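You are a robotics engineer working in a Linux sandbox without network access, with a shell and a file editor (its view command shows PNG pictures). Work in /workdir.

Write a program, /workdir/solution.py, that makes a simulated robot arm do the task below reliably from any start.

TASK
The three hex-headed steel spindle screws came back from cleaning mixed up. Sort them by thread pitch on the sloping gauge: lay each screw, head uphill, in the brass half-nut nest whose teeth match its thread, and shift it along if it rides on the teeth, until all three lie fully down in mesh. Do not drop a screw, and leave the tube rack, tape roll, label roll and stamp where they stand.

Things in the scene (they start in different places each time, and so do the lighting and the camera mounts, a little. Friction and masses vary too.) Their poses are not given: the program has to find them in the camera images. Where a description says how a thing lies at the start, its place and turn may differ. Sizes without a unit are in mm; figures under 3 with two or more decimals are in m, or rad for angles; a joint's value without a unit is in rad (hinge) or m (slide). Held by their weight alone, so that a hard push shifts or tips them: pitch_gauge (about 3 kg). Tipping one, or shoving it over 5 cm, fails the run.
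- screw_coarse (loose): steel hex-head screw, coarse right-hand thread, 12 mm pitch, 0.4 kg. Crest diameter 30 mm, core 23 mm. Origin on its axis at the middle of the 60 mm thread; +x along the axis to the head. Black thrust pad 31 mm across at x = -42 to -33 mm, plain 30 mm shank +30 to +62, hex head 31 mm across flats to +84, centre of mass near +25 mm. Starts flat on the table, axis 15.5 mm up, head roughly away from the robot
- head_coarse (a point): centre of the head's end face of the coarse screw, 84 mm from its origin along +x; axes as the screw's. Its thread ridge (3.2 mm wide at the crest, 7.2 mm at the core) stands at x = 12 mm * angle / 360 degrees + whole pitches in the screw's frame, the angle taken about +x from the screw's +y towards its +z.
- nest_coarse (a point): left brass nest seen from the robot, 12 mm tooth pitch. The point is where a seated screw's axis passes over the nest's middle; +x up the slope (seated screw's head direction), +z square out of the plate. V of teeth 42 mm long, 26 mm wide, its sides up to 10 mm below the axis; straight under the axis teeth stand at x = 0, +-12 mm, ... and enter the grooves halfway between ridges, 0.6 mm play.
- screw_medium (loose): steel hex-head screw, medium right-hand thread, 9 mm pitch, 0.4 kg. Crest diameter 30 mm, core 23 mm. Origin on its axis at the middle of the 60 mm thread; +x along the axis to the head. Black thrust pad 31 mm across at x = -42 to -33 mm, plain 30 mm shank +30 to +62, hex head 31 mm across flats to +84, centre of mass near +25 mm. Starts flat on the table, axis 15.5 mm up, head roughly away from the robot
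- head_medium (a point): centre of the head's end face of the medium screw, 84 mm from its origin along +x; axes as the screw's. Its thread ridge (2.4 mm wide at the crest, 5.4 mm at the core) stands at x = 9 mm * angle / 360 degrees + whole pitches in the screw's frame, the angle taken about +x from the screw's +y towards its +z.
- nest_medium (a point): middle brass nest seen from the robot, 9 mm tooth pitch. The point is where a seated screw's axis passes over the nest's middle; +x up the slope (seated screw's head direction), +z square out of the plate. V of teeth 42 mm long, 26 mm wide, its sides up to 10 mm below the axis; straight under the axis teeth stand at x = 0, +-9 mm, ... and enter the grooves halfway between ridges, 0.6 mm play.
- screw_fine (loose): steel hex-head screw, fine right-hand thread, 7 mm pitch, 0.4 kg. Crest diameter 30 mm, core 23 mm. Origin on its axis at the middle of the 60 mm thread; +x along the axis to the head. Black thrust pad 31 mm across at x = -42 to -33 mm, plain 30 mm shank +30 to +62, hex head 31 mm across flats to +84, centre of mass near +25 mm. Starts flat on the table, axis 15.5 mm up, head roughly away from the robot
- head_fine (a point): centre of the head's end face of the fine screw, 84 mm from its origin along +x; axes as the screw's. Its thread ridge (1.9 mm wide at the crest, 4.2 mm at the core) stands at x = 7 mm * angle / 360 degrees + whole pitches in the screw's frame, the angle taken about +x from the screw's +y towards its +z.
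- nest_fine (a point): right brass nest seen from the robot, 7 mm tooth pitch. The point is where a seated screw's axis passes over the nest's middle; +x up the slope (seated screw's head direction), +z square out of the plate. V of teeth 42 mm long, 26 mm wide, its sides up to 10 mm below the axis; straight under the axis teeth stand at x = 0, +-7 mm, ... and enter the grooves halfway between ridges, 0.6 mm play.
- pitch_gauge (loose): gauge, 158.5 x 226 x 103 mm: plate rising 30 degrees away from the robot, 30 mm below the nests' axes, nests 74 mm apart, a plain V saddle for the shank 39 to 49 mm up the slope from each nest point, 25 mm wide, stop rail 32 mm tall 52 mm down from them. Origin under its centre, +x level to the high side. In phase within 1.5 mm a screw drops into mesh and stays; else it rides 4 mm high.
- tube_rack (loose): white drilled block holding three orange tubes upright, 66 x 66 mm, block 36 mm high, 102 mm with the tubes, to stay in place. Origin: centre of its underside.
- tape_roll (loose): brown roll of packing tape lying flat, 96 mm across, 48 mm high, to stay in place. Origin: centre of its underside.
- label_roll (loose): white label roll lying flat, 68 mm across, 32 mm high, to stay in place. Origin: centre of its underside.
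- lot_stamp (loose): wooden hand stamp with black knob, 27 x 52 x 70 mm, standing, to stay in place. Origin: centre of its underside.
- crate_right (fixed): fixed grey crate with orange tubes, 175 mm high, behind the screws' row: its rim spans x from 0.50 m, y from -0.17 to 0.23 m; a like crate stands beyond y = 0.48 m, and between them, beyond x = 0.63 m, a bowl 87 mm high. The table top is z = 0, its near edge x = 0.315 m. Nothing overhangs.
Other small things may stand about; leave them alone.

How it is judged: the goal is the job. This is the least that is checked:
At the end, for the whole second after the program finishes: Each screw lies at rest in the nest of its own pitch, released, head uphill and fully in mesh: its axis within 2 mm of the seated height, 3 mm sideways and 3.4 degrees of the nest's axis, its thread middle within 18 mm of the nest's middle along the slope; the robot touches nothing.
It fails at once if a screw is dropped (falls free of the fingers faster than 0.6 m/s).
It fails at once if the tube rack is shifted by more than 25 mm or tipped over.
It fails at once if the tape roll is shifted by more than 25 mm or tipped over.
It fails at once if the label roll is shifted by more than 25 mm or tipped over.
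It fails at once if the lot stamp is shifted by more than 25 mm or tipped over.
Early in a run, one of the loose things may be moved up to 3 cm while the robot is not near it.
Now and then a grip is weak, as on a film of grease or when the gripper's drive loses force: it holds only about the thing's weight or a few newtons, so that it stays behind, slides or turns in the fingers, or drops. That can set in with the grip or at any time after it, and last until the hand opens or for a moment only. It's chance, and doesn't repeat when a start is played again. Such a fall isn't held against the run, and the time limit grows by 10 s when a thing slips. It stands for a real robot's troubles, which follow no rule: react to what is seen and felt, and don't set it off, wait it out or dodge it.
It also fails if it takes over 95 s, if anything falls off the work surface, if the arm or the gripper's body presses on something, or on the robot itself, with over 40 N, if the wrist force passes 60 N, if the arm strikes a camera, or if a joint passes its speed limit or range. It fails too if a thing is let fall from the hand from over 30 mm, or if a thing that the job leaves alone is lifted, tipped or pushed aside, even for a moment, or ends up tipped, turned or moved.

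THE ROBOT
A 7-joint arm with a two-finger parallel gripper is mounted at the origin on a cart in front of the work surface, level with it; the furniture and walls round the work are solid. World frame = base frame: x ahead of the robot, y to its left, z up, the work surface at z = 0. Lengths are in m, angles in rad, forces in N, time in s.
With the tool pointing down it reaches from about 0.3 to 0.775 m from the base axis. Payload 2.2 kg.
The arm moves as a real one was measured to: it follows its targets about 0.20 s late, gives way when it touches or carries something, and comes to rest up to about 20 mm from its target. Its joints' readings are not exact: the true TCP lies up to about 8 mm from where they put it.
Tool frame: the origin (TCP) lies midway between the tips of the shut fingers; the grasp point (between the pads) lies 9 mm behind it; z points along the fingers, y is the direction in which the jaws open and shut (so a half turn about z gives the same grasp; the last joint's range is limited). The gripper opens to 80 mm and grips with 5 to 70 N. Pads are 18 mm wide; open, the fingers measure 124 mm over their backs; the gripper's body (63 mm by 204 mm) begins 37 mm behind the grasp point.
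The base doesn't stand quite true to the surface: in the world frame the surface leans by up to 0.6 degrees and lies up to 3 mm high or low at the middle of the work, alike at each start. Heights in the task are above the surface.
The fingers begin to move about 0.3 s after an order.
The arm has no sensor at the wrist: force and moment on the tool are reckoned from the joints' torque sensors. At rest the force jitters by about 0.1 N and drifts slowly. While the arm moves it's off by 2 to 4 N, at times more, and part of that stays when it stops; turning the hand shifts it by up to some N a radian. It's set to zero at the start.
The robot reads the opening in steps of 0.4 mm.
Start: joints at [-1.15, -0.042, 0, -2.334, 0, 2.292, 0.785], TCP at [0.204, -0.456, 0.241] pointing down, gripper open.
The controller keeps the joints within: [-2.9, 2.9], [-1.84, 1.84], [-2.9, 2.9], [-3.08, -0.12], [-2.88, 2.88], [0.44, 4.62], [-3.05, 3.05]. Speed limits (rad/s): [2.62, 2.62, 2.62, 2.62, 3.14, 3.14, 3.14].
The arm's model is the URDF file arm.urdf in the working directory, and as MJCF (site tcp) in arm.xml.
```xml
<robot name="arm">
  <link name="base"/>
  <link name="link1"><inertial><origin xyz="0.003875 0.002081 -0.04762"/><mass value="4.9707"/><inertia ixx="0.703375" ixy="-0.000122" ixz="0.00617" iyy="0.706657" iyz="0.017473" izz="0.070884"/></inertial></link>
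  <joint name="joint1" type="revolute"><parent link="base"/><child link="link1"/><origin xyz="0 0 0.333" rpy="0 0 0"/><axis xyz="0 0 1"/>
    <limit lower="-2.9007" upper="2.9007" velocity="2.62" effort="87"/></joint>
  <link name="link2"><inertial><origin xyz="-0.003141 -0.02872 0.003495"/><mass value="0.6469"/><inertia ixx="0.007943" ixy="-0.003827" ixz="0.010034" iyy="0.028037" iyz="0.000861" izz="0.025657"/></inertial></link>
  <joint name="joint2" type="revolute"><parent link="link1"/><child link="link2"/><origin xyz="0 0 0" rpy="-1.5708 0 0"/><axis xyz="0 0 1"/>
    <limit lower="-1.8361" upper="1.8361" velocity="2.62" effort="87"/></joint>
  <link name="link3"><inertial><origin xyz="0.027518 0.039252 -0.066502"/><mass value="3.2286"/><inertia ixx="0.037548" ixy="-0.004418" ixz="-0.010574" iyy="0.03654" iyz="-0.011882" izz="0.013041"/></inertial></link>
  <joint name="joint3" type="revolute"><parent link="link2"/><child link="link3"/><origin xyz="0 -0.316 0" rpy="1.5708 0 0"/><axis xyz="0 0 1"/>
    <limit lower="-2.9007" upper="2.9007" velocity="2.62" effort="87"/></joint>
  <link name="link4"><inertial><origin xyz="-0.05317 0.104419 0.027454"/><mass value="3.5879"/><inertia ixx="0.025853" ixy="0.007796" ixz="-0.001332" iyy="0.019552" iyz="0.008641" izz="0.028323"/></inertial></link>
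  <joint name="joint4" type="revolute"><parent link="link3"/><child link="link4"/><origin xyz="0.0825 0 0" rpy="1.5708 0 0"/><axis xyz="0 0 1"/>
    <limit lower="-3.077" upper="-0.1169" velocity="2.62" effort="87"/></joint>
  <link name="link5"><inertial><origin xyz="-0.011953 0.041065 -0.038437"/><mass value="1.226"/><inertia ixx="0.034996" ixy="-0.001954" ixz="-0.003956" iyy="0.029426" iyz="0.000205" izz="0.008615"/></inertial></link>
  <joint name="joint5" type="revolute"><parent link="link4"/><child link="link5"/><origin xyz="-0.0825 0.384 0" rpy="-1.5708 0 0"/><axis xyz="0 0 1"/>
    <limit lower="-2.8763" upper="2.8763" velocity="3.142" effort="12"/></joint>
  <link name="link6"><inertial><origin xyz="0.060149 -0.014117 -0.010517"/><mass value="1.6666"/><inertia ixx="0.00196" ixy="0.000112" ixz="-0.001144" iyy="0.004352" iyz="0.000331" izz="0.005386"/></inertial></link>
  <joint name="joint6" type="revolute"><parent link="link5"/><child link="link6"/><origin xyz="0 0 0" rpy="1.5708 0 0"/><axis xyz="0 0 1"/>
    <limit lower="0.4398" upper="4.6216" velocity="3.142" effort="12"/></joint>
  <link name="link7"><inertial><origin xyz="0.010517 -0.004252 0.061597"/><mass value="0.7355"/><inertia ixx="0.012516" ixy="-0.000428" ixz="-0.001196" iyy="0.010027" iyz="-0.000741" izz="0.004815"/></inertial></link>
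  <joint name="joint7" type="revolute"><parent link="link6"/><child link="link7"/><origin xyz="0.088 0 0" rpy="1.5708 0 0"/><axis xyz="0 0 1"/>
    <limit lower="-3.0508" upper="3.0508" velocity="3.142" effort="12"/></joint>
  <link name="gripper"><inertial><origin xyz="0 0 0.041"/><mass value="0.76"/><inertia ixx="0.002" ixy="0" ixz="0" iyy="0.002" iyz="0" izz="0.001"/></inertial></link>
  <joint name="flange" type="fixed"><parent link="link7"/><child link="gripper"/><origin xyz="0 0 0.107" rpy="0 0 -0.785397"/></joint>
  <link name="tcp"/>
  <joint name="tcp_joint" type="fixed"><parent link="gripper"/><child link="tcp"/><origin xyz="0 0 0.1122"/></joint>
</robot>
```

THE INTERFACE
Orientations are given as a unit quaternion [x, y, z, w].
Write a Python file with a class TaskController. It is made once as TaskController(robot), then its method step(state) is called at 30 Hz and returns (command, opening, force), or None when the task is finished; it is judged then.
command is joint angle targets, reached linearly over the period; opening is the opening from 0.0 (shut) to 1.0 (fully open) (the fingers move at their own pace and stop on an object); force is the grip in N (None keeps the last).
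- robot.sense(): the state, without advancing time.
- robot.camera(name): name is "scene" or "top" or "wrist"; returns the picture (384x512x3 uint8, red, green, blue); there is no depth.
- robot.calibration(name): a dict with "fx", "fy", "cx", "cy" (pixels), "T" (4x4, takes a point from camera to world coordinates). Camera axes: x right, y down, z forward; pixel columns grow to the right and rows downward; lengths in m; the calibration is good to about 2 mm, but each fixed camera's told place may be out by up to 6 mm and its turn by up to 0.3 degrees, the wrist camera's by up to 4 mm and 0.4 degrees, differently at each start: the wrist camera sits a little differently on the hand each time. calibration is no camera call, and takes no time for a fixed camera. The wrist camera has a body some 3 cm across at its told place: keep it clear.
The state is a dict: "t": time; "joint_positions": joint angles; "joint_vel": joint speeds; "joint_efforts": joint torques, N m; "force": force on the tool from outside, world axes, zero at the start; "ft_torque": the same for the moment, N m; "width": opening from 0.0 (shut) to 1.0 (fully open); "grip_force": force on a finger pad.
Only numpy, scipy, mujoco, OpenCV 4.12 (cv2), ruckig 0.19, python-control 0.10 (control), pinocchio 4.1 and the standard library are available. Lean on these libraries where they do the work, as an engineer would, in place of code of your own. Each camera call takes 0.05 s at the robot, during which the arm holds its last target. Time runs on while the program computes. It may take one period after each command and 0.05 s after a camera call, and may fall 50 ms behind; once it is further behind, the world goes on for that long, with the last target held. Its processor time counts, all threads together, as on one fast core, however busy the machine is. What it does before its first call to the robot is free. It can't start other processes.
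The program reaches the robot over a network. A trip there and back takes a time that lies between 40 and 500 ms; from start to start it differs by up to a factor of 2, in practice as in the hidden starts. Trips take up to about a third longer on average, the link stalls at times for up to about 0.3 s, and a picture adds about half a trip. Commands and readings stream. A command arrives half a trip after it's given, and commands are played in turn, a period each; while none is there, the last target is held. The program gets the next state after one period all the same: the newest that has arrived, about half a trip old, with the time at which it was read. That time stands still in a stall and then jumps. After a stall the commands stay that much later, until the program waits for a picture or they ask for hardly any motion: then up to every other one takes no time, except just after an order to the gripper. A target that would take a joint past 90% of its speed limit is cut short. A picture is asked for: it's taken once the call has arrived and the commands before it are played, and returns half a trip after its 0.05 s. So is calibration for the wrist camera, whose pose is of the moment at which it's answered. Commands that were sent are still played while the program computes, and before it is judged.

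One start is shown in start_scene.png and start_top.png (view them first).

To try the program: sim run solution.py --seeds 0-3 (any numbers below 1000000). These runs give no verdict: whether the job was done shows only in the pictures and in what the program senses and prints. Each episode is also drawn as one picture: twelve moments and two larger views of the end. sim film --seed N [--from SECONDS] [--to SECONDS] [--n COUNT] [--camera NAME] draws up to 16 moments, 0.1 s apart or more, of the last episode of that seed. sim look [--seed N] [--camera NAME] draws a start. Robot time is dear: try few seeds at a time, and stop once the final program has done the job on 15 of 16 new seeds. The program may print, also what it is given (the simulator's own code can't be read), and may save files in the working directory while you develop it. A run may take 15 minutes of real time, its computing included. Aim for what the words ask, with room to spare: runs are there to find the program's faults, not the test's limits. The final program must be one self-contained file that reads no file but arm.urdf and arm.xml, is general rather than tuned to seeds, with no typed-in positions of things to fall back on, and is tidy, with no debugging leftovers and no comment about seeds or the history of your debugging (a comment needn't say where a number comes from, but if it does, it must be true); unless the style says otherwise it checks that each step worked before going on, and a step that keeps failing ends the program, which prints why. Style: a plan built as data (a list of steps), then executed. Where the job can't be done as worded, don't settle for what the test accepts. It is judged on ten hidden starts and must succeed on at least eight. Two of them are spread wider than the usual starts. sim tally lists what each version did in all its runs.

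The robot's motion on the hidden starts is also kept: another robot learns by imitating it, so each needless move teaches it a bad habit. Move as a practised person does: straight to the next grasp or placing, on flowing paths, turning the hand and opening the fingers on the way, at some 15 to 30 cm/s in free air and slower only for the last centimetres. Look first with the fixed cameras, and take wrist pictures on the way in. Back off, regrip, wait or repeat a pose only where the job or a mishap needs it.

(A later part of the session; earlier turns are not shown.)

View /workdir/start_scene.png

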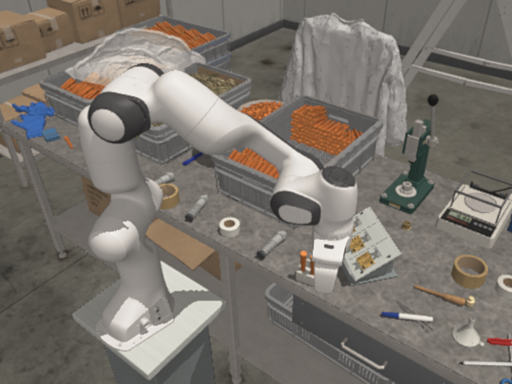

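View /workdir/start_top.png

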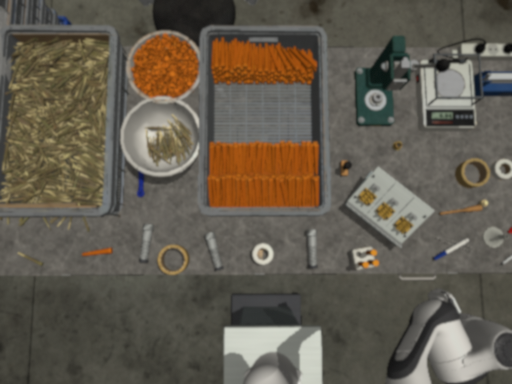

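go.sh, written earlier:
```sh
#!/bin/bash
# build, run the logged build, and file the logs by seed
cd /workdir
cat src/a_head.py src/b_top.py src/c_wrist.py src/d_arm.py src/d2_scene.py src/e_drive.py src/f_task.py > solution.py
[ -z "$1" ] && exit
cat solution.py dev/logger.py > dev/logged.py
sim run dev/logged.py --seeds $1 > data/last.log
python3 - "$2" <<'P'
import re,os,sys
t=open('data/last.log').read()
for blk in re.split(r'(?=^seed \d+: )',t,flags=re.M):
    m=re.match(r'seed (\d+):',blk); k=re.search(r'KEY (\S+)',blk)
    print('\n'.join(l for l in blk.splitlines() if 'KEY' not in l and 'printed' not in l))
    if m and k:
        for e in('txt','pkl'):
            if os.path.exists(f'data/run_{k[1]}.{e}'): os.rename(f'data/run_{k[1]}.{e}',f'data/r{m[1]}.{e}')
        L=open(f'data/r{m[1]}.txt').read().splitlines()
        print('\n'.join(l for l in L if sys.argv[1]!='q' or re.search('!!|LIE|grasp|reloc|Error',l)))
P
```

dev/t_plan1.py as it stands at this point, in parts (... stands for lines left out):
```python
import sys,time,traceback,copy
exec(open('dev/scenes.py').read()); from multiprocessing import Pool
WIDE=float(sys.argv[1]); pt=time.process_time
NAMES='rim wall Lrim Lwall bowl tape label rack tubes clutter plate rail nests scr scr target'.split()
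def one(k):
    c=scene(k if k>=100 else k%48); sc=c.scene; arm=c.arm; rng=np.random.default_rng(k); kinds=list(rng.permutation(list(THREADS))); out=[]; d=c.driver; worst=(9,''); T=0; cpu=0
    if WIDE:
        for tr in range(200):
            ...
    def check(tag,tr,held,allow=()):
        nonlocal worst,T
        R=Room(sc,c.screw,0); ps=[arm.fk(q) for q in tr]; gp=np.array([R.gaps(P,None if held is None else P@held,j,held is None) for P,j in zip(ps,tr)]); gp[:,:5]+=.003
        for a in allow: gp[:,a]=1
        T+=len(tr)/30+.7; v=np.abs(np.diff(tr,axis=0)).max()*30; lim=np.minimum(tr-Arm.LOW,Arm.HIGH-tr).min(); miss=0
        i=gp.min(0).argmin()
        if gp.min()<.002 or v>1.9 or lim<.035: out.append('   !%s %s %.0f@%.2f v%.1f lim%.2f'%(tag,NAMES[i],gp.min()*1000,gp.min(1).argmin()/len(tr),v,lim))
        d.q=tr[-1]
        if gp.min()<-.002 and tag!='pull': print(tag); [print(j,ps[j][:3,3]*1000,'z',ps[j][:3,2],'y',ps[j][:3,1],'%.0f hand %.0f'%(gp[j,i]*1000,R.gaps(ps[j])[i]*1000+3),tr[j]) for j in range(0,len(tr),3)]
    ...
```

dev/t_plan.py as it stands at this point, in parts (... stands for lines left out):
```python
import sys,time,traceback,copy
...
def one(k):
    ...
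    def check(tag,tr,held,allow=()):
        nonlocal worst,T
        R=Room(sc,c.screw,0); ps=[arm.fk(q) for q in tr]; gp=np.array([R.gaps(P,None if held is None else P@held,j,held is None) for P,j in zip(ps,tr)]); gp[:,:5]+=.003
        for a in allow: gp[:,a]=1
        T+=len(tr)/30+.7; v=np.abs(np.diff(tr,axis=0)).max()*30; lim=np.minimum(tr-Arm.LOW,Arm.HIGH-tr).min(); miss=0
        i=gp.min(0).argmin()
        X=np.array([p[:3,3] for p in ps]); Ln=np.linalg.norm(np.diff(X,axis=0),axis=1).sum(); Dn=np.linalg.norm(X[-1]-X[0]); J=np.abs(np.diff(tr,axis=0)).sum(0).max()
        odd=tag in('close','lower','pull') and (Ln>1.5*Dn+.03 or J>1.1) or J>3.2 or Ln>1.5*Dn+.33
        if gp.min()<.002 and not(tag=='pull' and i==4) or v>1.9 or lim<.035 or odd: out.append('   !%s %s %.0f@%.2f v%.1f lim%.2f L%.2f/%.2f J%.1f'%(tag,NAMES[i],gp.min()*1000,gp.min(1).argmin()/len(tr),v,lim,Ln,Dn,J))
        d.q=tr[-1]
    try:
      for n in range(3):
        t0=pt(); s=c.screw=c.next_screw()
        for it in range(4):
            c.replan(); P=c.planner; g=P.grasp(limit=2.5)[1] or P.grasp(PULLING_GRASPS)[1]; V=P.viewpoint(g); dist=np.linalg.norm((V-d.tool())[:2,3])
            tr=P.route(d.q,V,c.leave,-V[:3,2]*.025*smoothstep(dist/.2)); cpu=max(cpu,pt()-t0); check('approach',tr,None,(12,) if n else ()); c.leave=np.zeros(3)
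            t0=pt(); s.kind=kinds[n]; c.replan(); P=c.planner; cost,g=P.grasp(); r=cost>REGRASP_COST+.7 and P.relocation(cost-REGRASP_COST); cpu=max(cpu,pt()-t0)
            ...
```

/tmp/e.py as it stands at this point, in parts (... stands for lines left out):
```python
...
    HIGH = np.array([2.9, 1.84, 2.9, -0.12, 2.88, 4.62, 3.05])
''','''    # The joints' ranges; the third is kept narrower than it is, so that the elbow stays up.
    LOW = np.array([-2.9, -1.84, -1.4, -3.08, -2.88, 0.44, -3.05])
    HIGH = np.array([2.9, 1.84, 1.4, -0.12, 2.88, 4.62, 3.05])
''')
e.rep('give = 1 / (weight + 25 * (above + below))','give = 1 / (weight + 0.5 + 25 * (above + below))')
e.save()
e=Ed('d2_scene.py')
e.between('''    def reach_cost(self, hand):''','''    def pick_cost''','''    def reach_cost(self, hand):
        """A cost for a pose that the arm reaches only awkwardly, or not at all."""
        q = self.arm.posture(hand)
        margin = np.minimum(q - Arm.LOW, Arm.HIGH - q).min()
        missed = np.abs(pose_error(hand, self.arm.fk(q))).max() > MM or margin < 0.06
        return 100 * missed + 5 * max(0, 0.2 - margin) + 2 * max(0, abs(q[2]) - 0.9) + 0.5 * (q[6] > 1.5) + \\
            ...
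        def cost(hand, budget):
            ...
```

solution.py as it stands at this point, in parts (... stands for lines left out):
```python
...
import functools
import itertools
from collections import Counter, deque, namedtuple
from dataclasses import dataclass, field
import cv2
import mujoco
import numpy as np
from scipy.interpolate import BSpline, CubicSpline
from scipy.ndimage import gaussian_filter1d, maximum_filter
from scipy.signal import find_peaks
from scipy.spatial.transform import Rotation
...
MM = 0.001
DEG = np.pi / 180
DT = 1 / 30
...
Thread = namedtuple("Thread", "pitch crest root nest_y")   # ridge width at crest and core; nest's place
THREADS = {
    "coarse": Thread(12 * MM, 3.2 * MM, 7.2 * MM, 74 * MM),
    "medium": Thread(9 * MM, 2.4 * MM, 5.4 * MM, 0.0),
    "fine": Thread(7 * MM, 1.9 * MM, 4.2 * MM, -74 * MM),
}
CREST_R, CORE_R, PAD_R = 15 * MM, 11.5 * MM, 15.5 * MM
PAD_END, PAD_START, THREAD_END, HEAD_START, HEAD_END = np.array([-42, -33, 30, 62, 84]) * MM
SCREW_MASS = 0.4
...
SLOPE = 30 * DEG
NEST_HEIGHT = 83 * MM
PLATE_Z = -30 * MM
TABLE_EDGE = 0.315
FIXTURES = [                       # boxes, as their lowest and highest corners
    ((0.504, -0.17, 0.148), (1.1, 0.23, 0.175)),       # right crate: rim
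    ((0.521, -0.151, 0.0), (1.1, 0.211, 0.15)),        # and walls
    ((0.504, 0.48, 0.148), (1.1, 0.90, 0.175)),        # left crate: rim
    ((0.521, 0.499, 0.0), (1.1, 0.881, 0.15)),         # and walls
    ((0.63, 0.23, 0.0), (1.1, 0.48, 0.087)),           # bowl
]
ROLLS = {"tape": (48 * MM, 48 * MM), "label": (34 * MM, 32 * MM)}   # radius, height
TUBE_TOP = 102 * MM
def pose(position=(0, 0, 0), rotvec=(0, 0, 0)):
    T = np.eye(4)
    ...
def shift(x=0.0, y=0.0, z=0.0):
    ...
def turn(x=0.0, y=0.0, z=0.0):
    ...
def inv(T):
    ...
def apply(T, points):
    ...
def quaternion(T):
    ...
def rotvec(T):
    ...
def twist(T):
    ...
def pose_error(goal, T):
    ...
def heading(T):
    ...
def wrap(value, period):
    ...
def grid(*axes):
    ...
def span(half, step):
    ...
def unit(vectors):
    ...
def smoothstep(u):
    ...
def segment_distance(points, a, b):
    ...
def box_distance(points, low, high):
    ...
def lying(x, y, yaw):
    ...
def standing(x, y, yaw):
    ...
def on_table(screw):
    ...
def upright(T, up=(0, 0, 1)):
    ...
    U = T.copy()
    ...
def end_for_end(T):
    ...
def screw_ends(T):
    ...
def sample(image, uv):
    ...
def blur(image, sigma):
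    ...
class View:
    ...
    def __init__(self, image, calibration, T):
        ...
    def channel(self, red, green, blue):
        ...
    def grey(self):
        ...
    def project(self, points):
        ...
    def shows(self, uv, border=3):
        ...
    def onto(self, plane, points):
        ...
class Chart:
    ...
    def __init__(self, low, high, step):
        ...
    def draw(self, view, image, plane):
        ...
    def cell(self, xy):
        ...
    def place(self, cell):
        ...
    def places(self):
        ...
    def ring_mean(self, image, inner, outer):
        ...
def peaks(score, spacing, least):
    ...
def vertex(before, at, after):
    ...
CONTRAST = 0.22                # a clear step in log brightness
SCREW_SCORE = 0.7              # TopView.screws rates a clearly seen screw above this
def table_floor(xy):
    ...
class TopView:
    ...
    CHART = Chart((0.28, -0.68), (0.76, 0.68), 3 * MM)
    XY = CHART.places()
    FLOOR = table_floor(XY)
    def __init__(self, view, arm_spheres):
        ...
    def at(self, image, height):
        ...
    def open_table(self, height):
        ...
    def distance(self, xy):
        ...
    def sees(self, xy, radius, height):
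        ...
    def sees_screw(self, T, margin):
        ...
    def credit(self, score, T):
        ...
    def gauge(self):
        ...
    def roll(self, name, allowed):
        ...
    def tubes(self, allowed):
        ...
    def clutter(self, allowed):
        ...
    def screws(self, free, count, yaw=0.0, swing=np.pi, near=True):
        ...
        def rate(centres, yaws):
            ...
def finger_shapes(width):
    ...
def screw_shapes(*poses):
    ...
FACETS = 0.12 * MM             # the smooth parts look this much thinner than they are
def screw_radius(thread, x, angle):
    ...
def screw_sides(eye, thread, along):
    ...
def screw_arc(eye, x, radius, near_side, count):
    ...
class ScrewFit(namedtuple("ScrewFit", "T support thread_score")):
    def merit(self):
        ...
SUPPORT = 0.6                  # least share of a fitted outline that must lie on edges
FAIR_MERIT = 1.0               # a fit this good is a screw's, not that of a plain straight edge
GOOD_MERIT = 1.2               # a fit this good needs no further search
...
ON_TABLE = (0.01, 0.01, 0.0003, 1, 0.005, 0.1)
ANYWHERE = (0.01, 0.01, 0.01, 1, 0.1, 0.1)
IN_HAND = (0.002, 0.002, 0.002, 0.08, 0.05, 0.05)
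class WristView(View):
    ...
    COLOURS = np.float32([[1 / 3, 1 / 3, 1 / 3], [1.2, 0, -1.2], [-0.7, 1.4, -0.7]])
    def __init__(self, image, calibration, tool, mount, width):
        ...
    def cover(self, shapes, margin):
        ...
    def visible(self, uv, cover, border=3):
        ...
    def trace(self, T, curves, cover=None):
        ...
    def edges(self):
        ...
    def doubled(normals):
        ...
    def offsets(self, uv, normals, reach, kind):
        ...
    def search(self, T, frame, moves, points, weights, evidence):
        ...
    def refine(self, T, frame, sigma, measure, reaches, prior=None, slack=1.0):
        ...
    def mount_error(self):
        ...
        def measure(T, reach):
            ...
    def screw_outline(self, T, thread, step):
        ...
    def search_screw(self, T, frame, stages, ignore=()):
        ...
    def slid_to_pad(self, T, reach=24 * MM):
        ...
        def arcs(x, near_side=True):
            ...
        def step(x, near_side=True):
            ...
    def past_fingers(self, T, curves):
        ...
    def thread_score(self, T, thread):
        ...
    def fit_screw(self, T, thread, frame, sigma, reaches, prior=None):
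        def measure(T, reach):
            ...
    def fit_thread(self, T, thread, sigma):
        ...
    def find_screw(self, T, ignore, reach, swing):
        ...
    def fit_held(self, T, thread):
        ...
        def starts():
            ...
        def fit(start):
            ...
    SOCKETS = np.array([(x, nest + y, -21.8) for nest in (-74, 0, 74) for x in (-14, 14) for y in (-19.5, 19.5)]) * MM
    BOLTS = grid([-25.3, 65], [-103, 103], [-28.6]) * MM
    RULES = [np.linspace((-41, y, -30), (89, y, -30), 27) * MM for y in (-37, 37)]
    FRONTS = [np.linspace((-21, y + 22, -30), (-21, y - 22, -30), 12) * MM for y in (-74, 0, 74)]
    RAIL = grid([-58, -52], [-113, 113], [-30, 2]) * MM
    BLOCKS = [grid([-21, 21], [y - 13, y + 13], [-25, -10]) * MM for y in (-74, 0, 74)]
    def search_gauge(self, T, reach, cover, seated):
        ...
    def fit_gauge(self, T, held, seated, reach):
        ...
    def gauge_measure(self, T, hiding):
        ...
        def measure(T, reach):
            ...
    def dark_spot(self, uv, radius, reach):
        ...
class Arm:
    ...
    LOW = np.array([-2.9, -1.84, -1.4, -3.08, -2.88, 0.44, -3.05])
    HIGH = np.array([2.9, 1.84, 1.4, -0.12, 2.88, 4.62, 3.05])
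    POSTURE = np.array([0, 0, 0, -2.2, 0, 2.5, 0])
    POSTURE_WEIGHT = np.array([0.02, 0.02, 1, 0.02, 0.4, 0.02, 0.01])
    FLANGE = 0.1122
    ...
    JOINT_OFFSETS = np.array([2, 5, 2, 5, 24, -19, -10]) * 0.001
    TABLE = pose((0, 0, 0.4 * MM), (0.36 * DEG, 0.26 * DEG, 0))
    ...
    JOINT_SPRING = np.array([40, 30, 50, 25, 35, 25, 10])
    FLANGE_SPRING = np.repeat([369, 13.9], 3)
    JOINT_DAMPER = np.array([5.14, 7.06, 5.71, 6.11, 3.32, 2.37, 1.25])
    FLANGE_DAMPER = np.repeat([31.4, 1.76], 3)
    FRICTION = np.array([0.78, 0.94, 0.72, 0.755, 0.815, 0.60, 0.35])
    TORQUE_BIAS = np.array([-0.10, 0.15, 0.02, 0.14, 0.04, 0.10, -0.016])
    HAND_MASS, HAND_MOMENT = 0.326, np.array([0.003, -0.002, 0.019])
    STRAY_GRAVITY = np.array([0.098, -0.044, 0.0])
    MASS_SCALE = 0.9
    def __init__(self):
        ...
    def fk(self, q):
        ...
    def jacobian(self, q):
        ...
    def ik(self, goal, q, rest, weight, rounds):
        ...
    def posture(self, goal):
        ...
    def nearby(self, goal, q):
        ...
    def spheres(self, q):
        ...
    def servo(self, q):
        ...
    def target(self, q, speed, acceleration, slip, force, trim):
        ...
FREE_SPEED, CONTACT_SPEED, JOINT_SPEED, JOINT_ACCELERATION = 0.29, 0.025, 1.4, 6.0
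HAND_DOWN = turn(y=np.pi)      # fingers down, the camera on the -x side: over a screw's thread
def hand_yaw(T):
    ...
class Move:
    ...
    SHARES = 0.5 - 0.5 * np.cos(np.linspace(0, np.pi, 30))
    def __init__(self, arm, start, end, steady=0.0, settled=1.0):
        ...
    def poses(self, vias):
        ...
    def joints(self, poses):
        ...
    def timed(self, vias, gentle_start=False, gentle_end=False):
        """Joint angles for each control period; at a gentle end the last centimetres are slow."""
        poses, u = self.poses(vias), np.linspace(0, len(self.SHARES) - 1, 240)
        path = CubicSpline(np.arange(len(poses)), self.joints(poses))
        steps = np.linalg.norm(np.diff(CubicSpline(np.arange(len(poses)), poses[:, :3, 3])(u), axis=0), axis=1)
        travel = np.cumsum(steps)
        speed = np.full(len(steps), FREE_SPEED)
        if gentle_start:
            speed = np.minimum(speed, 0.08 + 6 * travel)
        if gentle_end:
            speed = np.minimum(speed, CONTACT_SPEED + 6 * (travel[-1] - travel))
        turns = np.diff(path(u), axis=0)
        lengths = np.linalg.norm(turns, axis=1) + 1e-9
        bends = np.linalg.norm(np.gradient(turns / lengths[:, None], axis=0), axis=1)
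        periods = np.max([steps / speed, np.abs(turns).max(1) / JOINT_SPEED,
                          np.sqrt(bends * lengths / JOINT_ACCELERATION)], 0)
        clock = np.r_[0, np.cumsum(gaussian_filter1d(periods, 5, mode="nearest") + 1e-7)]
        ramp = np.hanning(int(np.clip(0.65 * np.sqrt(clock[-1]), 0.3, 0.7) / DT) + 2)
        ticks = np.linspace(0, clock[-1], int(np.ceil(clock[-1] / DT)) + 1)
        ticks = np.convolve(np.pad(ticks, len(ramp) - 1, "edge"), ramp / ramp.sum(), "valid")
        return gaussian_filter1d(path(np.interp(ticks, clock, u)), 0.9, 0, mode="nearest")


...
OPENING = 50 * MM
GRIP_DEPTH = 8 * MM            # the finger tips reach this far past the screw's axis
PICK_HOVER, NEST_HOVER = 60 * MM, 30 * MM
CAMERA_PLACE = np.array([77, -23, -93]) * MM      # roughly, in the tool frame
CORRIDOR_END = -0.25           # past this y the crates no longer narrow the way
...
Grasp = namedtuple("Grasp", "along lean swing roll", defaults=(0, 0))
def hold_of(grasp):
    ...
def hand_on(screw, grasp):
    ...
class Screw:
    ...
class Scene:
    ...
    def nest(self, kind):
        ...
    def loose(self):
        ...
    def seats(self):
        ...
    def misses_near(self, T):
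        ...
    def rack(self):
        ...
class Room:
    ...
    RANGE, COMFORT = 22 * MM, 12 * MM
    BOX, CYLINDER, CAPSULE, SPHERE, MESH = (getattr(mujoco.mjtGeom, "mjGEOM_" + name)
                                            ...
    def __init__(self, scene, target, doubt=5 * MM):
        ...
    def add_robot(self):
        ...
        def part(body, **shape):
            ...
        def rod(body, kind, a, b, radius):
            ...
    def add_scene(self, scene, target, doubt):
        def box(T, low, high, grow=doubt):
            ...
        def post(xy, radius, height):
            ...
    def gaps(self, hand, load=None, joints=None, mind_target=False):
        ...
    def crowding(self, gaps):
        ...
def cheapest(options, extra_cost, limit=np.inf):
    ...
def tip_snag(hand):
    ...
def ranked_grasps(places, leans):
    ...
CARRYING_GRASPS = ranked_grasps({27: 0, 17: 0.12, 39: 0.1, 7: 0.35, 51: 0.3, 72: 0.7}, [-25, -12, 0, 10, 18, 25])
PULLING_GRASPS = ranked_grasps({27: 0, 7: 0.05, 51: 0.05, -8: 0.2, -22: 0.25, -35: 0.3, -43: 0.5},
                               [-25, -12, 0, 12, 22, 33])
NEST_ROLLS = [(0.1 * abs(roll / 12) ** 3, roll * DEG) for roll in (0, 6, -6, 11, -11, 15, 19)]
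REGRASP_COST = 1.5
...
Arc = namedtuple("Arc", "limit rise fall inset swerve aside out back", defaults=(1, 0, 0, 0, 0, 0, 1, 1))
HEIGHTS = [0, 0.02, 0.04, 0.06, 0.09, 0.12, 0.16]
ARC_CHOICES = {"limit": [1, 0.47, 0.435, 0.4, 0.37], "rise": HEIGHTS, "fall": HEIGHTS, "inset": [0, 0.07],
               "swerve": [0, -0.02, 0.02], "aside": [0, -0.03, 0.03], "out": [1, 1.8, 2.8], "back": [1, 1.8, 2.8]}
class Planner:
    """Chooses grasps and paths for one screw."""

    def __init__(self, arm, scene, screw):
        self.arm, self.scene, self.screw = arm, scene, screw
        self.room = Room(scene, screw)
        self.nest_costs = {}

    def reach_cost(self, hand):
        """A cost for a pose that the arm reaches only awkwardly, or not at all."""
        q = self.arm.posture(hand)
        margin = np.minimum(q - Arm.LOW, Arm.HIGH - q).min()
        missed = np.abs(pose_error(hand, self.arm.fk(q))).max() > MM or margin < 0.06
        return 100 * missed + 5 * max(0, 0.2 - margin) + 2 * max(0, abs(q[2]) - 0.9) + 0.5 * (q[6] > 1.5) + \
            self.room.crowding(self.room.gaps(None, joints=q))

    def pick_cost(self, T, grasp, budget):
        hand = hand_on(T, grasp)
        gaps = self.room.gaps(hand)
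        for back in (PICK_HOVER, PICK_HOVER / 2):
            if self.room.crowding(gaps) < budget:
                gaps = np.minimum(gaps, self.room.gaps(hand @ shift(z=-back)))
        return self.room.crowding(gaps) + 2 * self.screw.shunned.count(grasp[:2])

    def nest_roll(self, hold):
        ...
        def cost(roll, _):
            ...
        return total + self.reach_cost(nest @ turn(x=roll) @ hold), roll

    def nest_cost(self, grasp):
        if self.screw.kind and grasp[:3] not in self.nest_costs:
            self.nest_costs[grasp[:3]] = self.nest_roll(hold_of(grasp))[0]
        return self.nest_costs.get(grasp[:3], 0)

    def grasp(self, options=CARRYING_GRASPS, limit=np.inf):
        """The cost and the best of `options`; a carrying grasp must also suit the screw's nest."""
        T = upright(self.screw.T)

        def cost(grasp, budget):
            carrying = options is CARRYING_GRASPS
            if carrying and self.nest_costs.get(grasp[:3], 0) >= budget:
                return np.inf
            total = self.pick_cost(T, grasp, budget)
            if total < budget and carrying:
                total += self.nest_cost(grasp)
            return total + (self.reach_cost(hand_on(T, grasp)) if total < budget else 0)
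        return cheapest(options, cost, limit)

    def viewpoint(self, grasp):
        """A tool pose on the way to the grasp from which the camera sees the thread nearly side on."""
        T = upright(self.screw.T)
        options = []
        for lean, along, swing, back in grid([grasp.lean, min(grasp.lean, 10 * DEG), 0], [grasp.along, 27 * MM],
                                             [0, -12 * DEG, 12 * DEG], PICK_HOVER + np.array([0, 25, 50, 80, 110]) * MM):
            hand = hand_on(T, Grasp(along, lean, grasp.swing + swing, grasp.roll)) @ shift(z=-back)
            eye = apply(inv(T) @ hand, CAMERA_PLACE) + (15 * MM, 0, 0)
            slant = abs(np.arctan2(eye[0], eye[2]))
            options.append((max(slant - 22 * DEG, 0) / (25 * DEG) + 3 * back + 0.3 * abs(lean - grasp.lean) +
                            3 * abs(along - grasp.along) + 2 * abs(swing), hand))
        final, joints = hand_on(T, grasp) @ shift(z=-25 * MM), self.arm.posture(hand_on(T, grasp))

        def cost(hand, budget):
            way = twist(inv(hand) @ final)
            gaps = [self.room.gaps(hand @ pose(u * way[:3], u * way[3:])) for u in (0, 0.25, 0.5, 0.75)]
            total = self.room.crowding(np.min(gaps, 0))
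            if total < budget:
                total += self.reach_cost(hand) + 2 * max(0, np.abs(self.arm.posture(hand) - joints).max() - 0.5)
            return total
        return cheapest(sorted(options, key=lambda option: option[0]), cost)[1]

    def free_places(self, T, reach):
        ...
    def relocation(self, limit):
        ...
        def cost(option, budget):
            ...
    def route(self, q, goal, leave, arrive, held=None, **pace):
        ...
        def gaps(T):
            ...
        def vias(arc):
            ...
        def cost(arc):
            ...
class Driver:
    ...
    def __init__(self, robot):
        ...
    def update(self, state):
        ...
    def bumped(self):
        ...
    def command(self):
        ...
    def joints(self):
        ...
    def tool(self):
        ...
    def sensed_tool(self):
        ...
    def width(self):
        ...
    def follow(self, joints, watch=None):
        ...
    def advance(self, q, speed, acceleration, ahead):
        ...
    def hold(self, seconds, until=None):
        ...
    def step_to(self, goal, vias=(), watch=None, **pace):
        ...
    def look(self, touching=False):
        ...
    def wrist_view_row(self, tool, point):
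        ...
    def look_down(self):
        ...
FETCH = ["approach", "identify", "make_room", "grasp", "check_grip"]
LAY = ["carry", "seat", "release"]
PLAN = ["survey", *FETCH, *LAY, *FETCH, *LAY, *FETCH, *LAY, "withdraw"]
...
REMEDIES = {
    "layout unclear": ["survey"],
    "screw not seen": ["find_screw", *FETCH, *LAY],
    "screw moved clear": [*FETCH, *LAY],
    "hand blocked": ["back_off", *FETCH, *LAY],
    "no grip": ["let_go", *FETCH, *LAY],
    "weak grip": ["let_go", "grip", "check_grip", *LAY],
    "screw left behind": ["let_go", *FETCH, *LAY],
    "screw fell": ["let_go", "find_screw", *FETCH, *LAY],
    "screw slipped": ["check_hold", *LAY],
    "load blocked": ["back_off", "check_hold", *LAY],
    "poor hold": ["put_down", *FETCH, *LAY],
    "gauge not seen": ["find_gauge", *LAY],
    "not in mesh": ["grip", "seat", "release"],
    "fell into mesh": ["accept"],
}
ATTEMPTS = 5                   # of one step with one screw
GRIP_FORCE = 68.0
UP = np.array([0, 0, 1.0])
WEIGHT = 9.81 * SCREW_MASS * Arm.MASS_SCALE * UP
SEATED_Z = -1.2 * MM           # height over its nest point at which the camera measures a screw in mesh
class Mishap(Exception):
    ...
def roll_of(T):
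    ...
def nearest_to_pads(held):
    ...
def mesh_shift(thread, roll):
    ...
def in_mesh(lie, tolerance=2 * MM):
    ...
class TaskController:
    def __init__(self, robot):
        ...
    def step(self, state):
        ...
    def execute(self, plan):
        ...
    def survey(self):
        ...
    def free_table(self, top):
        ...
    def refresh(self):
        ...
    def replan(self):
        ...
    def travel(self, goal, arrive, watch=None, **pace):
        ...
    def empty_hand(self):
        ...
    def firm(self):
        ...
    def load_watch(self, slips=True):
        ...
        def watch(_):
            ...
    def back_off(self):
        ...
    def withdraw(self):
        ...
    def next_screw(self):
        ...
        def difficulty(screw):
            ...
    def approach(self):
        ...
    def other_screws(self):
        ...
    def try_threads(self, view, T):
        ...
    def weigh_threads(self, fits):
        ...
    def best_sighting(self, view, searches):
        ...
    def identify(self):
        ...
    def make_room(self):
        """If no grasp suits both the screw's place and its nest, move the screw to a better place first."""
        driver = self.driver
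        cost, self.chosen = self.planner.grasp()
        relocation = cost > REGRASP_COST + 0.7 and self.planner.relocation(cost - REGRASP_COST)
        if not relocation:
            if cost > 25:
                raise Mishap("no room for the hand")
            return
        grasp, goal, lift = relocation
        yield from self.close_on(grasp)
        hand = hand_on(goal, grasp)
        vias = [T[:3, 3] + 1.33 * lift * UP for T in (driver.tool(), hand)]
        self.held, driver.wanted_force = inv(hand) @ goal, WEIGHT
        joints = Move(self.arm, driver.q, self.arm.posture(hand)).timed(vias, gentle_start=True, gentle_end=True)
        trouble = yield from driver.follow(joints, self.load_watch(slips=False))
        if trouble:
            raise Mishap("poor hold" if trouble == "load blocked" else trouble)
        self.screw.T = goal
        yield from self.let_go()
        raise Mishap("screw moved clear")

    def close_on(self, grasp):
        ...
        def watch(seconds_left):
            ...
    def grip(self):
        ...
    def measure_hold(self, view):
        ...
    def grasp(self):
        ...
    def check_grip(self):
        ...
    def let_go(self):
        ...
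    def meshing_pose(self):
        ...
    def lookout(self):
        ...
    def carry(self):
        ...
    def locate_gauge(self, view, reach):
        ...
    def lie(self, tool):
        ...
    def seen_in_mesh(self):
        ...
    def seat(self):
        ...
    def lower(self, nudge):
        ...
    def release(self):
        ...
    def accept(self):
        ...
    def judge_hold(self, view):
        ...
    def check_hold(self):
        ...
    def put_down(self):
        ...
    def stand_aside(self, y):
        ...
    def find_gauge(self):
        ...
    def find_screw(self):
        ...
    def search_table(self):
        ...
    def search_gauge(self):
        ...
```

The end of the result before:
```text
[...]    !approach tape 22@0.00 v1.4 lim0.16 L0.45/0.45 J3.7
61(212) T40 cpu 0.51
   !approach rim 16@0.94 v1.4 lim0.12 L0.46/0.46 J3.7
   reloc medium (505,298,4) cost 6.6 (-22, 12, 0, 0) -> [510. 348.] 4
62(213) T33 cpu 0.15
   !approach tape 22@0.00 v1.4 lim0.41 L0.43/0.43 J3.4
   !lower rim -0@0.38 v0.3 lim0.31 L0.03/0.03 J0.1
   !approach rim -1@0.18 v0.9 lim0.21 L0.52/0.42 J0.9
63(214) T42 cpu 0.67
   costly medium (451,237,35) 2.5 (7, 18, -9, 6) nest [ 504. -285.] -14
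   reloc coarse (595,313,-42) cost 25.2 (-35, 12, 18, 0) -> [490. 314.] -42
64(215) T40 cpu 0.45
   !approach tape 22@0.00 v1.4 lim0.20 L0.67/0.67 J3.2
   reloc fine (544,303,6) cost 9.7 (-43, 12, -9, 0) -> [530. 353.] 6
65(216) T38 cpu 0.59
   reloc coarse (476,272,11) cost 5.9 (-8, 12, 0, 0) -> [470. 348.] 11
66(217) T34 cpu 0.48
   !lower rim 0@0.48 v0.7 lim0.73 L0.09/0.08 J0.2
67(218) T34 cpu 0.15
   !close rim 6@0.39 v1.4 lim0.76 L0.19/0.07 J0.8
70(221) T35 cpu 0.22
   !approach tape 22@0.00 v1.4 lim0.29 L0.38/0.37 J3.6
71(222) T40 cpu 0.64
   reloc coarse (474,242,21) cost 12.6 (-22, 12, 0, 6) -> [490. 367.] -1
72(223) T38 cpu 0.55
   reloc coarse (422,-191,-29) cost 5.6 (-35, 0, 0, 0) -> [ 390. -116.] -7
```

```bash
cd /workdir && export OMP_NUM_THREADS=1; cat > dev/mk1.sh <<'EOF'
sed -e 's/^with Pool.*//' -e "s/^        d.q=tr\[-1\]/        d.q=tr[-1]\n        if odd and J<3: print(tag,ARC[0]); [print(j,ps[j][:3,3]*1000,'z',ps[j][:3,2],'y',ps[j][:3,1],NAMES[gp[j].argmin()],'%.0f'%(gp[j].min()*1000)) for j in range(3,len(tr),6)]/" dev/t_plan.py > dev/t_plan1.py
sed -i "s/^exec(open('dev\/scenes.py').read())/ARC=[0]; exec(open('dev\/scenes.py').read().replace(\"open('solution.py').read()\",\"open('solution.py').read().replace('        return move.timed(vias(arc)','        ARC[0]=arc,cost(arc),cost(Arc()); return move.timed(vias(arc)')\"))/" dev/t_plan1.py
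echo "np.set_printoptions(precision=2,suppress=True)
for k in sys.argv[2:]: print(one(int(k)))" >> dev/t_plan1.py
EOF
bash dev/mk1.sh; python3 dev/t_plan1.py 0 10 53 67 8
```

```text
close (Arc(limit=0.47, rise=0.12, fall=0.06, inset=0.07, swerve=0, aside=0, out=1, back=2.8), np.float64(0.6000686272425075), np.float64(5.315557519018566))
3 [448.12 243.38 113.  ] z [ 0.24  0.17 -0.96] y [-0.29  0.95  0.1 ] rim 20
9 [448.18 243.43 119.22] z [ 0.23  0.17 -0.96] y [-0.29  0.95  0.1 ] rim 19
15 [449.02 244.3  150.88] z [ 0.19  0.16 -0.97] y [-0.32  0.94  0.09] rim 21
21 [452.41 247.87 192.74] z [ 0.1   0.12 -0.99] y [-0.39  0.92  0.07] tape 22
27 [466.01 267.35 205.9 ] z [ 0.02  0.06 -1.  ] y [-0.45  0.89  0.05] tape 22
33 [470.78 299.84 162.78] z [-0.11 -0.07 -0.99] y [-0.55  0.84  0.  ] tape 22
39 [498.73 317.75 125.79] z [-0.19 -0.21 -0.96] y [-0.63  0.78 -0.05] rim 9
45 [516.01 307.7   73.52] z [-0.24 -0.34 -0.91] y [-0.68  0.73 -0.09] rim 12
51 [512.89 293.42  32.46] z [-0.25 -0.37 -0.9 ] y [-0.69  0.71 -0.1 ] target 10
57 [508.73 286.    13.73] z [-0.25 -0.37 -0.89] y [-0.69  0.71 -0.1 ] target 6
63 [507.44 284.03   8.94] z [-0.25 -0.37 -0.89] y [-0.69  0.71 -0.1 ] target 6
69 [507.28 283.79   8.35] z [-0.25 -0.37 -0.89] y [-0.69  0.71 -0.1 ] wall 6
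10(10) T36 cpu 0.23
   !close wall 6@0.99 v1.4 lim0.52 L0.35/0.13 J1.2

close (Arc(limit=0.47, rise=0.06, fall=0.09, inset=0.07, swerve=0, aside=0, out=1, back=2.8), np.float64(0.692418486383761), np.float64(2.29393298883332))
3 [485.46 396.28 115.96] z [ 0.17  0.02 -0.98] y [-0.14  0.99  0.  ] Lrim 19
9 [483.13 396.24 121.95] z [ 0.17  0.02 -0.99] y [-0.13  0.99  0.  ] Lrim 20
15 [472.12 393.93 151.23] z [ 0.11  0.02 -0.99] y [-0.08  1.    0.01] tape 22
21 [471.93 381.55 181.56] z [ 0.02  0.02 -1.  ] y [-0.    1.    0.02] tape 22
27 [503.79 378.35 150.5 ] z [-0.13  0.05 -0.99] y [0.12 0.99 0.04] tape 22
33 [531.24 381.59 101.64] z [-0.3   0.15 -0.94] y [0.25 0.96 0.08] Lrim 3
39 [533.08 390.35  50.33] z [-0.39  0.23 -0.89] y [0.32 0.94 0.1 ] Lrim 8
45 [524.53 397.35  19.79] z [-0.4   0.23 -0.89] y [0.33 0.94 0.1 ] target 3
51 [520.72 399.71  10.45] z [-0.4   0.23 -0.89] y [0.33 0.94 0.1 ] target 3
57 [519.85 400.23   8.47] z [-0.4   0.23 -0.89] y [0.33 0.94 0.1 ] target 3
63 [519.82 400.25   8.4 ] z [-0.4   0.23 -0.89] y [0.33 0.94 0.1 ] target 3
53(204) T36 cpu 0.41
   !close Lrim 3@0.48 v1.2 lim0.92 L0.27/0.11 J0.7

close (Arc(limit=0.435, rise=0, fall=0, inset=0, swerve=0, aside=0, out=1, back=2.8), np.float64(0.33252488674042213), np.float64(1.7766373227503638))
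3 [471.31 311.71  66.58] z [ 0.14  0.12 -0.98] y [-0.12  0.99  0.1 ] rim 11
9 [466.11 312.88  68.02] z [ 0.14  0.12 -0.98] y [-0.12  0.99  0.1 ] rim 15
15 [442.54 320.98  77.94] z [ 0.08  0.08 -0.99] y [-0.14  0.99  0.07] tape 22
21 [456.   332.77  92.4 ] z [ 0.    0.02 -1.  ] y [-0.18  0.98  0.02] rim 8
27 [495.29 336.83  89.4 ] z [-0.1  -0.08 -0.99] y [-0.23  0.97 -0.05] rim 7
33 [512.64 332.09  48.45] z [-0.17 -0.15 -0.97] y [-0.27  0.96 -0.1 ] rim 12
39 [510.88 327.57  18.8 ] z [-0.17 -0.16 -0.97] y [-0.27  0.96 -0.1 ] target 8
45 [509.47 326.11   9.55] z [-0.17 -0.16 -0.97] y [-0.27  0.96 -0.1 ] target 8
51 [509.16 325.82   7.76] z [-0.17 -0.16 -0.97] y [-0.27  0.96 -0.1 ] target 8
67(218) T34 cpu 0.15
   !close rim 6@0.39 v1.4 lim0.76 L0.19/0.07 J0.8

close (Arc(limit=1, rise=0.09, fall=0.04, inset=0, swerve=0, aside=0, out=1, back=1), np.float64(0.287011076828323), np.float64(1.1607437309992952))
3 [ 406.8  -150.32   67.53] z [-0. -0. -1.] y [ 0.47  0.88 -0.  ] tubes 21
9 [ 408.67 -151.16   77.54] z [-0. -0. -1.] y [ 0.46  0.89 -0.  ] tape 22
15 [ 418.12 -155.44  106.74] z [-0.01 -0.03 -1.  ] y [ 0.38  0.92 -0.03] tape 22
21 [ 435.98 -163.56   82.87] z [-0.03 -0.06 -1.  ] y [ 0.27  0.96 -0.07] rim 15
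27 [ 445.99 -169.52   34.96] z [-0.05 -0.09 -0.99] y [ 0.17  0.98 -0.1 ] rim 5
33 [ 446.38 -171.6    13.75] z [-0.05 -0.09 -0.99] y [ 0.17  0.98 -0.1 ] target 4
39 [ 446.17 -172.12    8.21] z [-0.05 -0.09 -0.99] y [ 0.17  0.98 -0.1 ] rim 4
45 [ 446.14 -172.18    7.54] z [-0.05 -0.09 -0.99] y [ 0.17  0.98 -0.1 ] rim 4
8(8) T34 cpu 0.67
   !close rim 4@0.98 v0.9 lim0.47 L0.15/0.07 J0.4
   costly coarse (382,-137,-27) 4.8 (72, 0, 18, -6) nest [ 522.28 -251.15] -17
   !lower rim -1@0.30 v0.4 lim0.15 L0.04/0.04 J0.1
```

```bash
cd /workdir && export OMP_NUM_THREADS=1; sed -i "s/or J>3.2 or/or J>(4.2 if n==0 and tag=='approach' else 3.2) or/; s/if gp.min()<.002 and/if gp.min()<-.001 and/" dev/t_plan.py; python3 dev/t_plan.py 1.5 0 146 | grep -v reloc | grep -B1 '^  \|Error' | grep -v '^--'
```

```text
0(0) T34 cpu 0.20
   !close target -0@0.61 v1.3 lim0.36 L0.19/0.07 J0.6
1(1) T40 cpu 0.48
   !carry scr 15@0.90 v1.7 lim0.03 L0.81/0.65 J2.7
2(2) T40 cpu 0.56
   !close target 8@0.76 v1.4 lim0.29 L0.11/0.10 J1.9
8(8) T40 cpu 0.73
   costly coarse (390,-118,-7) 2.3 (72, 10, 9, 0) nest [ 535. -256.] -13
   !lower rim -1@0.37 v0.7 lim0.24 L0.07/0.07 J0.2
20(20) T41 cpu 0.51
   !pull wall 11@0.00 v1.4 lim0.69 L0.15/0.14 J1.1
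28(28) T40 cpu 0.44
   !approach scr 7@0.08 v1.4 lim0.17 L0.32/0.21 J4.7
   !close target 6@0.90 v1.4 lim0.05 L0.44/0.06 J6.0
34(34) T44 cpu 0.61
   !approach scr 8@0.10 v1.4 lim0.42 L0.27/0.23 J4.1
   !carry rail 8@0.00 v1.4 lim0.37 L0.40/0.30 J3.7
49(200) T40 cpu 0.78
   !pull clutter -3@0.45 v1.0 lim0.98 L0.11/0.10 J0.3
61(212) T38 cpu 0.37
   !close target 1@0.83 v1.4 lim0.19 L0.16/0.10 J4.3
63(214) T44 cpu 0.62
   costly medium (470,222,34) 6.2 (7, 10, -18, 0) nest [ 484. -282.] -10
   !approach scr 2@0.08 v2.0 lim-0.02 L0.97/0.71 J3.0
66(217) T37 cpu 0.77
   costly coarse (401,-155,5) 2.4 (72, 10, -18, 0) nest [ 559. -242.] -17
   !approach scr -1@0.09 v1.7 lim0.05 L0.84/0.45 J3.0
99(26) T36 cpu 0.35
   !close target 6@0.73 v1.4 lim0.36 L0.12/0.11 J1.7
104(31) T35 cpu 0.25
   !close Lrim 4@0.59 v0.9 lim0.88 L0.32/0.11 J0.8
107(34) T39 cpu 0.69
   !close rail -1@0.97 v1.1 lim0.16 L0.07/0.06 J0.2
   costly coarse (391,-194,22) 6.0 (51, 0, -18, -6) nest [ 501. -246.] -21
   !carry rail -1@0.00 v1.4 lim0.25 L0.28/0.18 J1.2
110(37) T39 cpu 0.64
   !lower scr -2@0.97 v0.5 lim0.54 L0.06/0.06 J0.2
112(39) T33 cpu 0.54
   !close scr -4@0.97 v0.9 lim0.21 L0.23/0.18 J0.6
   costly coarse (397,-222,5) 2.9 (51, 0, 9, -6) nest [ 573. -271.] -37
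   !carry scr -4@0.03 v0.8 lim0.21 L0.36/0.22 J0.9
115(42) T35 cpu 0.20
   !close target 8@0.77 v1.4 lim0.48 L0.08/0.08 J1.6
118(45) T36 cpu 0.58
   !lower scr -2@0.97 v0.8 lim0.30 L0.09/0.09 J0.3
   !approach scr -2@0.00 v1.9 lim-0.00 L0.88/0.72 J2.7
126(204) T35 cpu 0.21
   !close target 3@0.72 v1.4 lim0.39 L0.13/0.11 J1.5
128(206) T34 cpu 0.43
   costly fine (530,290,34) 3.5 (7, -12, 9, -6) nest [ 543. -285.] -24
132(210) T36 cpu 0.60
   costly coarse (422,178,44) 2.5 (39, 10, -18, 0) nest [ 554. -265.] -17
136(214) T37 cpu 0.84
   !close bowl -38@0.98 v1.3 lim0.87 L0.24/0.20 J0.7
   costly fine (620,293,-34) 32.1 (7, 18, -18, 0) nest [ 490. -292.] -14
   !carry bowl -55@0.12 v1.1 lim0.17 L1.09/0.75 J2.2
142(220) T34 cpu 0.17
   !carry rim 7@0.53 v1.9 lim0.02 L1.00/0.74 J2.9
```

```bash
cd /workdir && cat > /tmp/e.py <<'EOF'
exec(open('dev/ed.py').read())
e=Ed('d_arm.py')
e.rep('''        return gaussian_filter1d(path(np.interp(ticks, clock, u)), 0.9, 0, mode="nearest")''',
'''        joints = np.clip(path(np.interp(ticks, clock, u)), Arm.LOW + 0.05, Arm.HIGH - 0.05)
        return gaussian_filter1d(joints, 0.9, 0, mode="nearest")''')
e.save()
e=Ed('d2_scene.py')
e.between('''    def reach_cost(self, hand):''','''    def pick_cost''','''    def reach_cost(self, hand, near=None):
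        """A cost for a pose that the arm reaches only awkwardly, not at all, or far from the joint angles `near`."""
        q = self.arm.posture(hand)
        margin = np.minimum(q - Arm.LOW, Arm.HIGH - q).min()
        missed = np.abs(pose_error(hand, self.arm.fk(q))).max() > MM or margin < 0.06
        awkward = 5 * max(0, 0.2 - margin) + 2 * max(0, abs(q[2]) - 0.9) + 0.5 * (q[6] > 1.5)
        far = 0 if near is None else max(0, np.abs(q - near).max() - 0.6)
        return 100 * missed + awkward + 0.7 * far + self.room.crowding(self.room.gaps(None, joints=q))

''')
e.rep('''            if total < budget:
                total += self.reach_cost(hand) + 2 * max(0, np.abs(self.arm.posture(hand) - joints).max() - 0.5)
            return total
''','''            return total + (self.reach_cost(hand, joints) if total < budget else 0)
''')
e.rep('def grasp(self, options=CARRYING_GRASPS, limit=np.inf):','def grasp(self, options=CARRYING_GRASPS, limit=np.inf, near=None):')
e.rep('self.reach_cost(hand_on(T, grasp)) if total < budget else 0','self.reach_cost(hand_on(T, grasp), near) if total < budget else 0')
e.rep('''        for lean, along, swing, back in grid([grasp.lean, min(grasp.lean, 10 * DEG), 0], [grasp.along, 27 * MM],
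                                             [0, -12 * DEG, 12 * DEG], PICK_HOVER + np.array([0, 25, 50, 80, 110]) * MM):
''','''        for lean, along, swing, back in itertools.product(
                {grasp.lean, min(grasp.lean, 10 * DEG), 0}, {grasp.along, 27 * MM}, (0, -12 * DEG, 12 * DEG),
                PICK_HOVER + np.array([0, 25, 50, 80, 110]) * MM):
''')
e.save()
e=Ed('f_task.py')
e.rep('cost, self.chosen = self.planner.grasp()','cost, self.chosen = self.planner.grasp(near=driver.q)')
e.save()
EOF
python3 /tmp/e.py; dev/go.sh; awk 'length>120' solution.py; export OMP_NUM_THREADS=1; sed -i 's/cost,g=P.grasp();/cost,g=P.grasp(near=d.q);/' dev/t_plan.py;  python3 dev/t_plan.py 1.5 0 146 | grep -v reloc | grep -B1 '^  \|Error' | grep -v '^--' | grep -B1 '!\|Error'; echo; python3 dev/t_plan.py 0 0 73 | grep -v '^[0-9]'
```

```text
0(0) T34 cpu 0.20
   !close target 4@0.78 v1.3 lim0.38 L0.33/0.12 J0.9
2(2) T40 cpu 0.60
   !close target 8@0.76 v1.4 lim0.29 L0.11/0.10 J1.9
--
   costly coarse (390,-118,-7) 2.3 (72, 10, 9, 0) nest [ 535. -256.] -13
   !lower rim -1@0.37 v0.7 lim0.24 L0.07/0.07 J0.2
20(20) T41 cpu 0.51
   !pull wall 11@0.00 v1.4 lim0.69 L0.15/0.14 J1.1
28(28) T38 cpu 0.51
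   !approach scr 7@0.08 v1.4 lim0.17 L0.32/0.21 J4.7
   !carry rim 8@0.11 v1.4 lim0.19 L0.56/0.24 J4.9
34(34) T45 cpu 0.61
   !approach scr 8@0.09 v1.4 lim0.38 L0.30/0.23 J4.5
   !carry rail 8@0.00 v1.4 lim0.37 L0.40/0.30 J3.7
49(200) T39 cpu 0.76
   !pull clutter -3@0.45 v1.0 lim0.98 L0.11/0.10 J0.3
61(212) T44 cpu 0.85
   !carry rim 10@0.99 v1.4 lim0.30 L0.38/0.25 J5.4
--
   costly medium (470,222,34) 6.2 (7, 10, -18, 0) nest [ 484. -282.] -10
   !approach scr 2@0.08 v2.0 lim0.05 L0.99/0.71 J3.0
--
   costly coarse (401,-155,5) 2.4 (72, 10, -18, 0) nest [ 559. -242.] -17
   !approach scr -1@0.09 v1.7 lim0.05 L0.84/0.45 J3.0
104(31) T35 cpu 0.21
   !close Lrim 4@0.59 v0.9 lim0.88 L0.32/0.11 J0.8
107(34) T39 cpu 0.77
   !close rail -1@0.97 v1.1 lim0.16 L0.07/0.06 J0.2
   costly coarse (391,-194,22) 6.0 (51, 0, -18, -6) nest [ 501. -246.] -21
   !carry rail -1@0.00 v1.4 lim0.25 L0.28/0.18 J1.2
110(37) T39 cpu 0.67
   !lower scr -2@0.97 v0.5 lim0.54 L0.06/0.06 J0.2
112(39) T33 cpu 0.52
   !close scr -4@0.96 v0.8 lim0.21 L0.22/0.14 J0.5
   costly coarse (397,-222,5) 2.9 (51, 0, 9, -6) nest [ 573. -271.] -37
   !carry scr -4@0.03 v0.8 lim0.21 L0.36/0.22 J0.9
115(42) T35 cpu 0.17
   !close target 8@0.77 v1.4 lim0.48 L0.08/0.08 J1.6
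118(45) T36 cpu 0.54
   !lower scr -2@0.97 v0.8 lim0.30 L0.09/0.09 J0.3
   !approach scr -2@0.00 v1.9 lim0.05 L0.88/0.72 J2.7
126(204) T35 cpu 0.27
   !close target 3@0.71 v1.4 lim0.41 L0.13/0.11 J1.4
--
136(214) T37 cpu 0.87
   !close bowl -38@0.98 v1.3 lim0.87 L0.24/0.20 J0.7
   costly fine (620,293,-34) 32.2 (7, 18, -18, 0) nest [ 490. -292.] -14
   !carry bowl -55@0.12 v1.1 lim0.17 L1.09/0.75 J2.2
142(220) T34 cpu 0.17
   !carry rim 7@0.53 v1.9 lim0.05 L1.00/0.74 J2.9

   reloc medium (457,-182,-40) cost 2.6 (-35, 12, 0, 0) -> [ 410. -157.] -17
   reloc fine (539,270,2) cost 19.7 (-43, 12, 0, -6) -> [530. 345.] 2
   reloc medium (426,-168,-25) cost 3.0 (-35, 12, 0, 0) -> [ 390. -118.] -25
   !close target 8@0.72 v1.4 lim0.38 L0.09/0.09 J1.2
   reloc coarse (404,-154,-37) cost 3.6 (-35, 0, 0, 0) -> [ 390. -129.] -60
   reloc coarse (503,279,2) cost 11.6 (-8, 12, 0, -6) -> [510. 354.] 2
   !close rim 4@0.98 v0.9 lim0.47 L0.15/0.07 J0.4
   costly coarse (382,-137,-27) 4.8 (72, 0, 18, -6) nest [ 522. -251.] -17
   !lower rim -1@0.30 v0.4 lim0.15 L0.04/0.04 J0.1
   !close wall 6@0.99 v1.4 lim0.52 L0.35/0.13 J1.2
   reloc coarse (487,268,3) cost 9.7 (-8, 12, 0, 0) -> [490. 343.] 3
   !close wall -2@0.98 v1.3 lim0.33 L0.14/0.14 J0.5
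   reloc fine (536,267,31) cost 24.9 (-43, 22, -18, -6) -> [470. 418.] 8
   !pull wall -2@0.08 v1.4 lim0.73 L0.18/0.18 J1.4
   reloc fine (554,287,-11) cost 34.3 (-43, 12, 0, 0) -> [510. 337.] 10
   reloc medium (524,282,-6) cost 16.9 (-22, 12, 0, 0) -> [530. 358.] -6
   reloc coarse (472,245,11) cost 6.5 (7, 12, 0, -6) -> [470. 346.] 11
   !carry bowl -3@0.00 v0.9 lim0.26 L1.00/0.75 J1.7
   reloc fine (547,297,-10) cost 3.0 (-43, 12, 0, 0) -> [510. 347.] 12
   reloc medium (527,251,8) cost 51.0 (-43, 12, 0, -6) -> [530. 352.] 8
   reloc coarse (482,459,-25) cost 12.7 (-35, 12, 0, 0) -> [490. 360.] -2
   !close Lrim 3@0.48 v1.2 lim0.92 L0.27/0.11 J0.7
   !close wall 1@0.98 v1.4 lim0.71 L0.16/0.15 J1.3
   reloc fine (557,273,18) cost 39.0 (-43, 22, -18, -6) -> [510. 323.] 41
   !close wall -1@0.98 v1.4 lim0.69 L0.17/0.17 J0.6
   reloc medium (549,261,18) cost 43.1 (-43, 22, -18, -6) -> [530. 361.] -3
   reloc medium (505,298,4) cost 6.8 (-22, 12, 0, 0) -> [510. 348.] 4
   costly medium (451,237,35) 2.5 (7, 18, -9, 6) nest [ 504. -285.] -14
   reloc coarse (595,313,-42) cost 25.2 (-35, 12, 18, 0) -> [490. 314.] -42
   reloc fine (544,303,6) cost 9.7 (-43, 12, -9, 0) -> [530. 353.] 6
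   reloc coarse (476,272,11) cost 5.9 (-8, 12, 0, 0) -> [470. 348.] 11
   !close rim 6@0.39 v1.4 lim0.76 L0.19/0.07 J0.8
   reloc coarse (474,242,21) cost 12.6 (-22, 12, 0, 6) -> [490. 367.] -1
   reloc coarse (422,-191,-29) cost 5.6 (-35, 0, 0, 0) -> [ 390. -116.] -7
```

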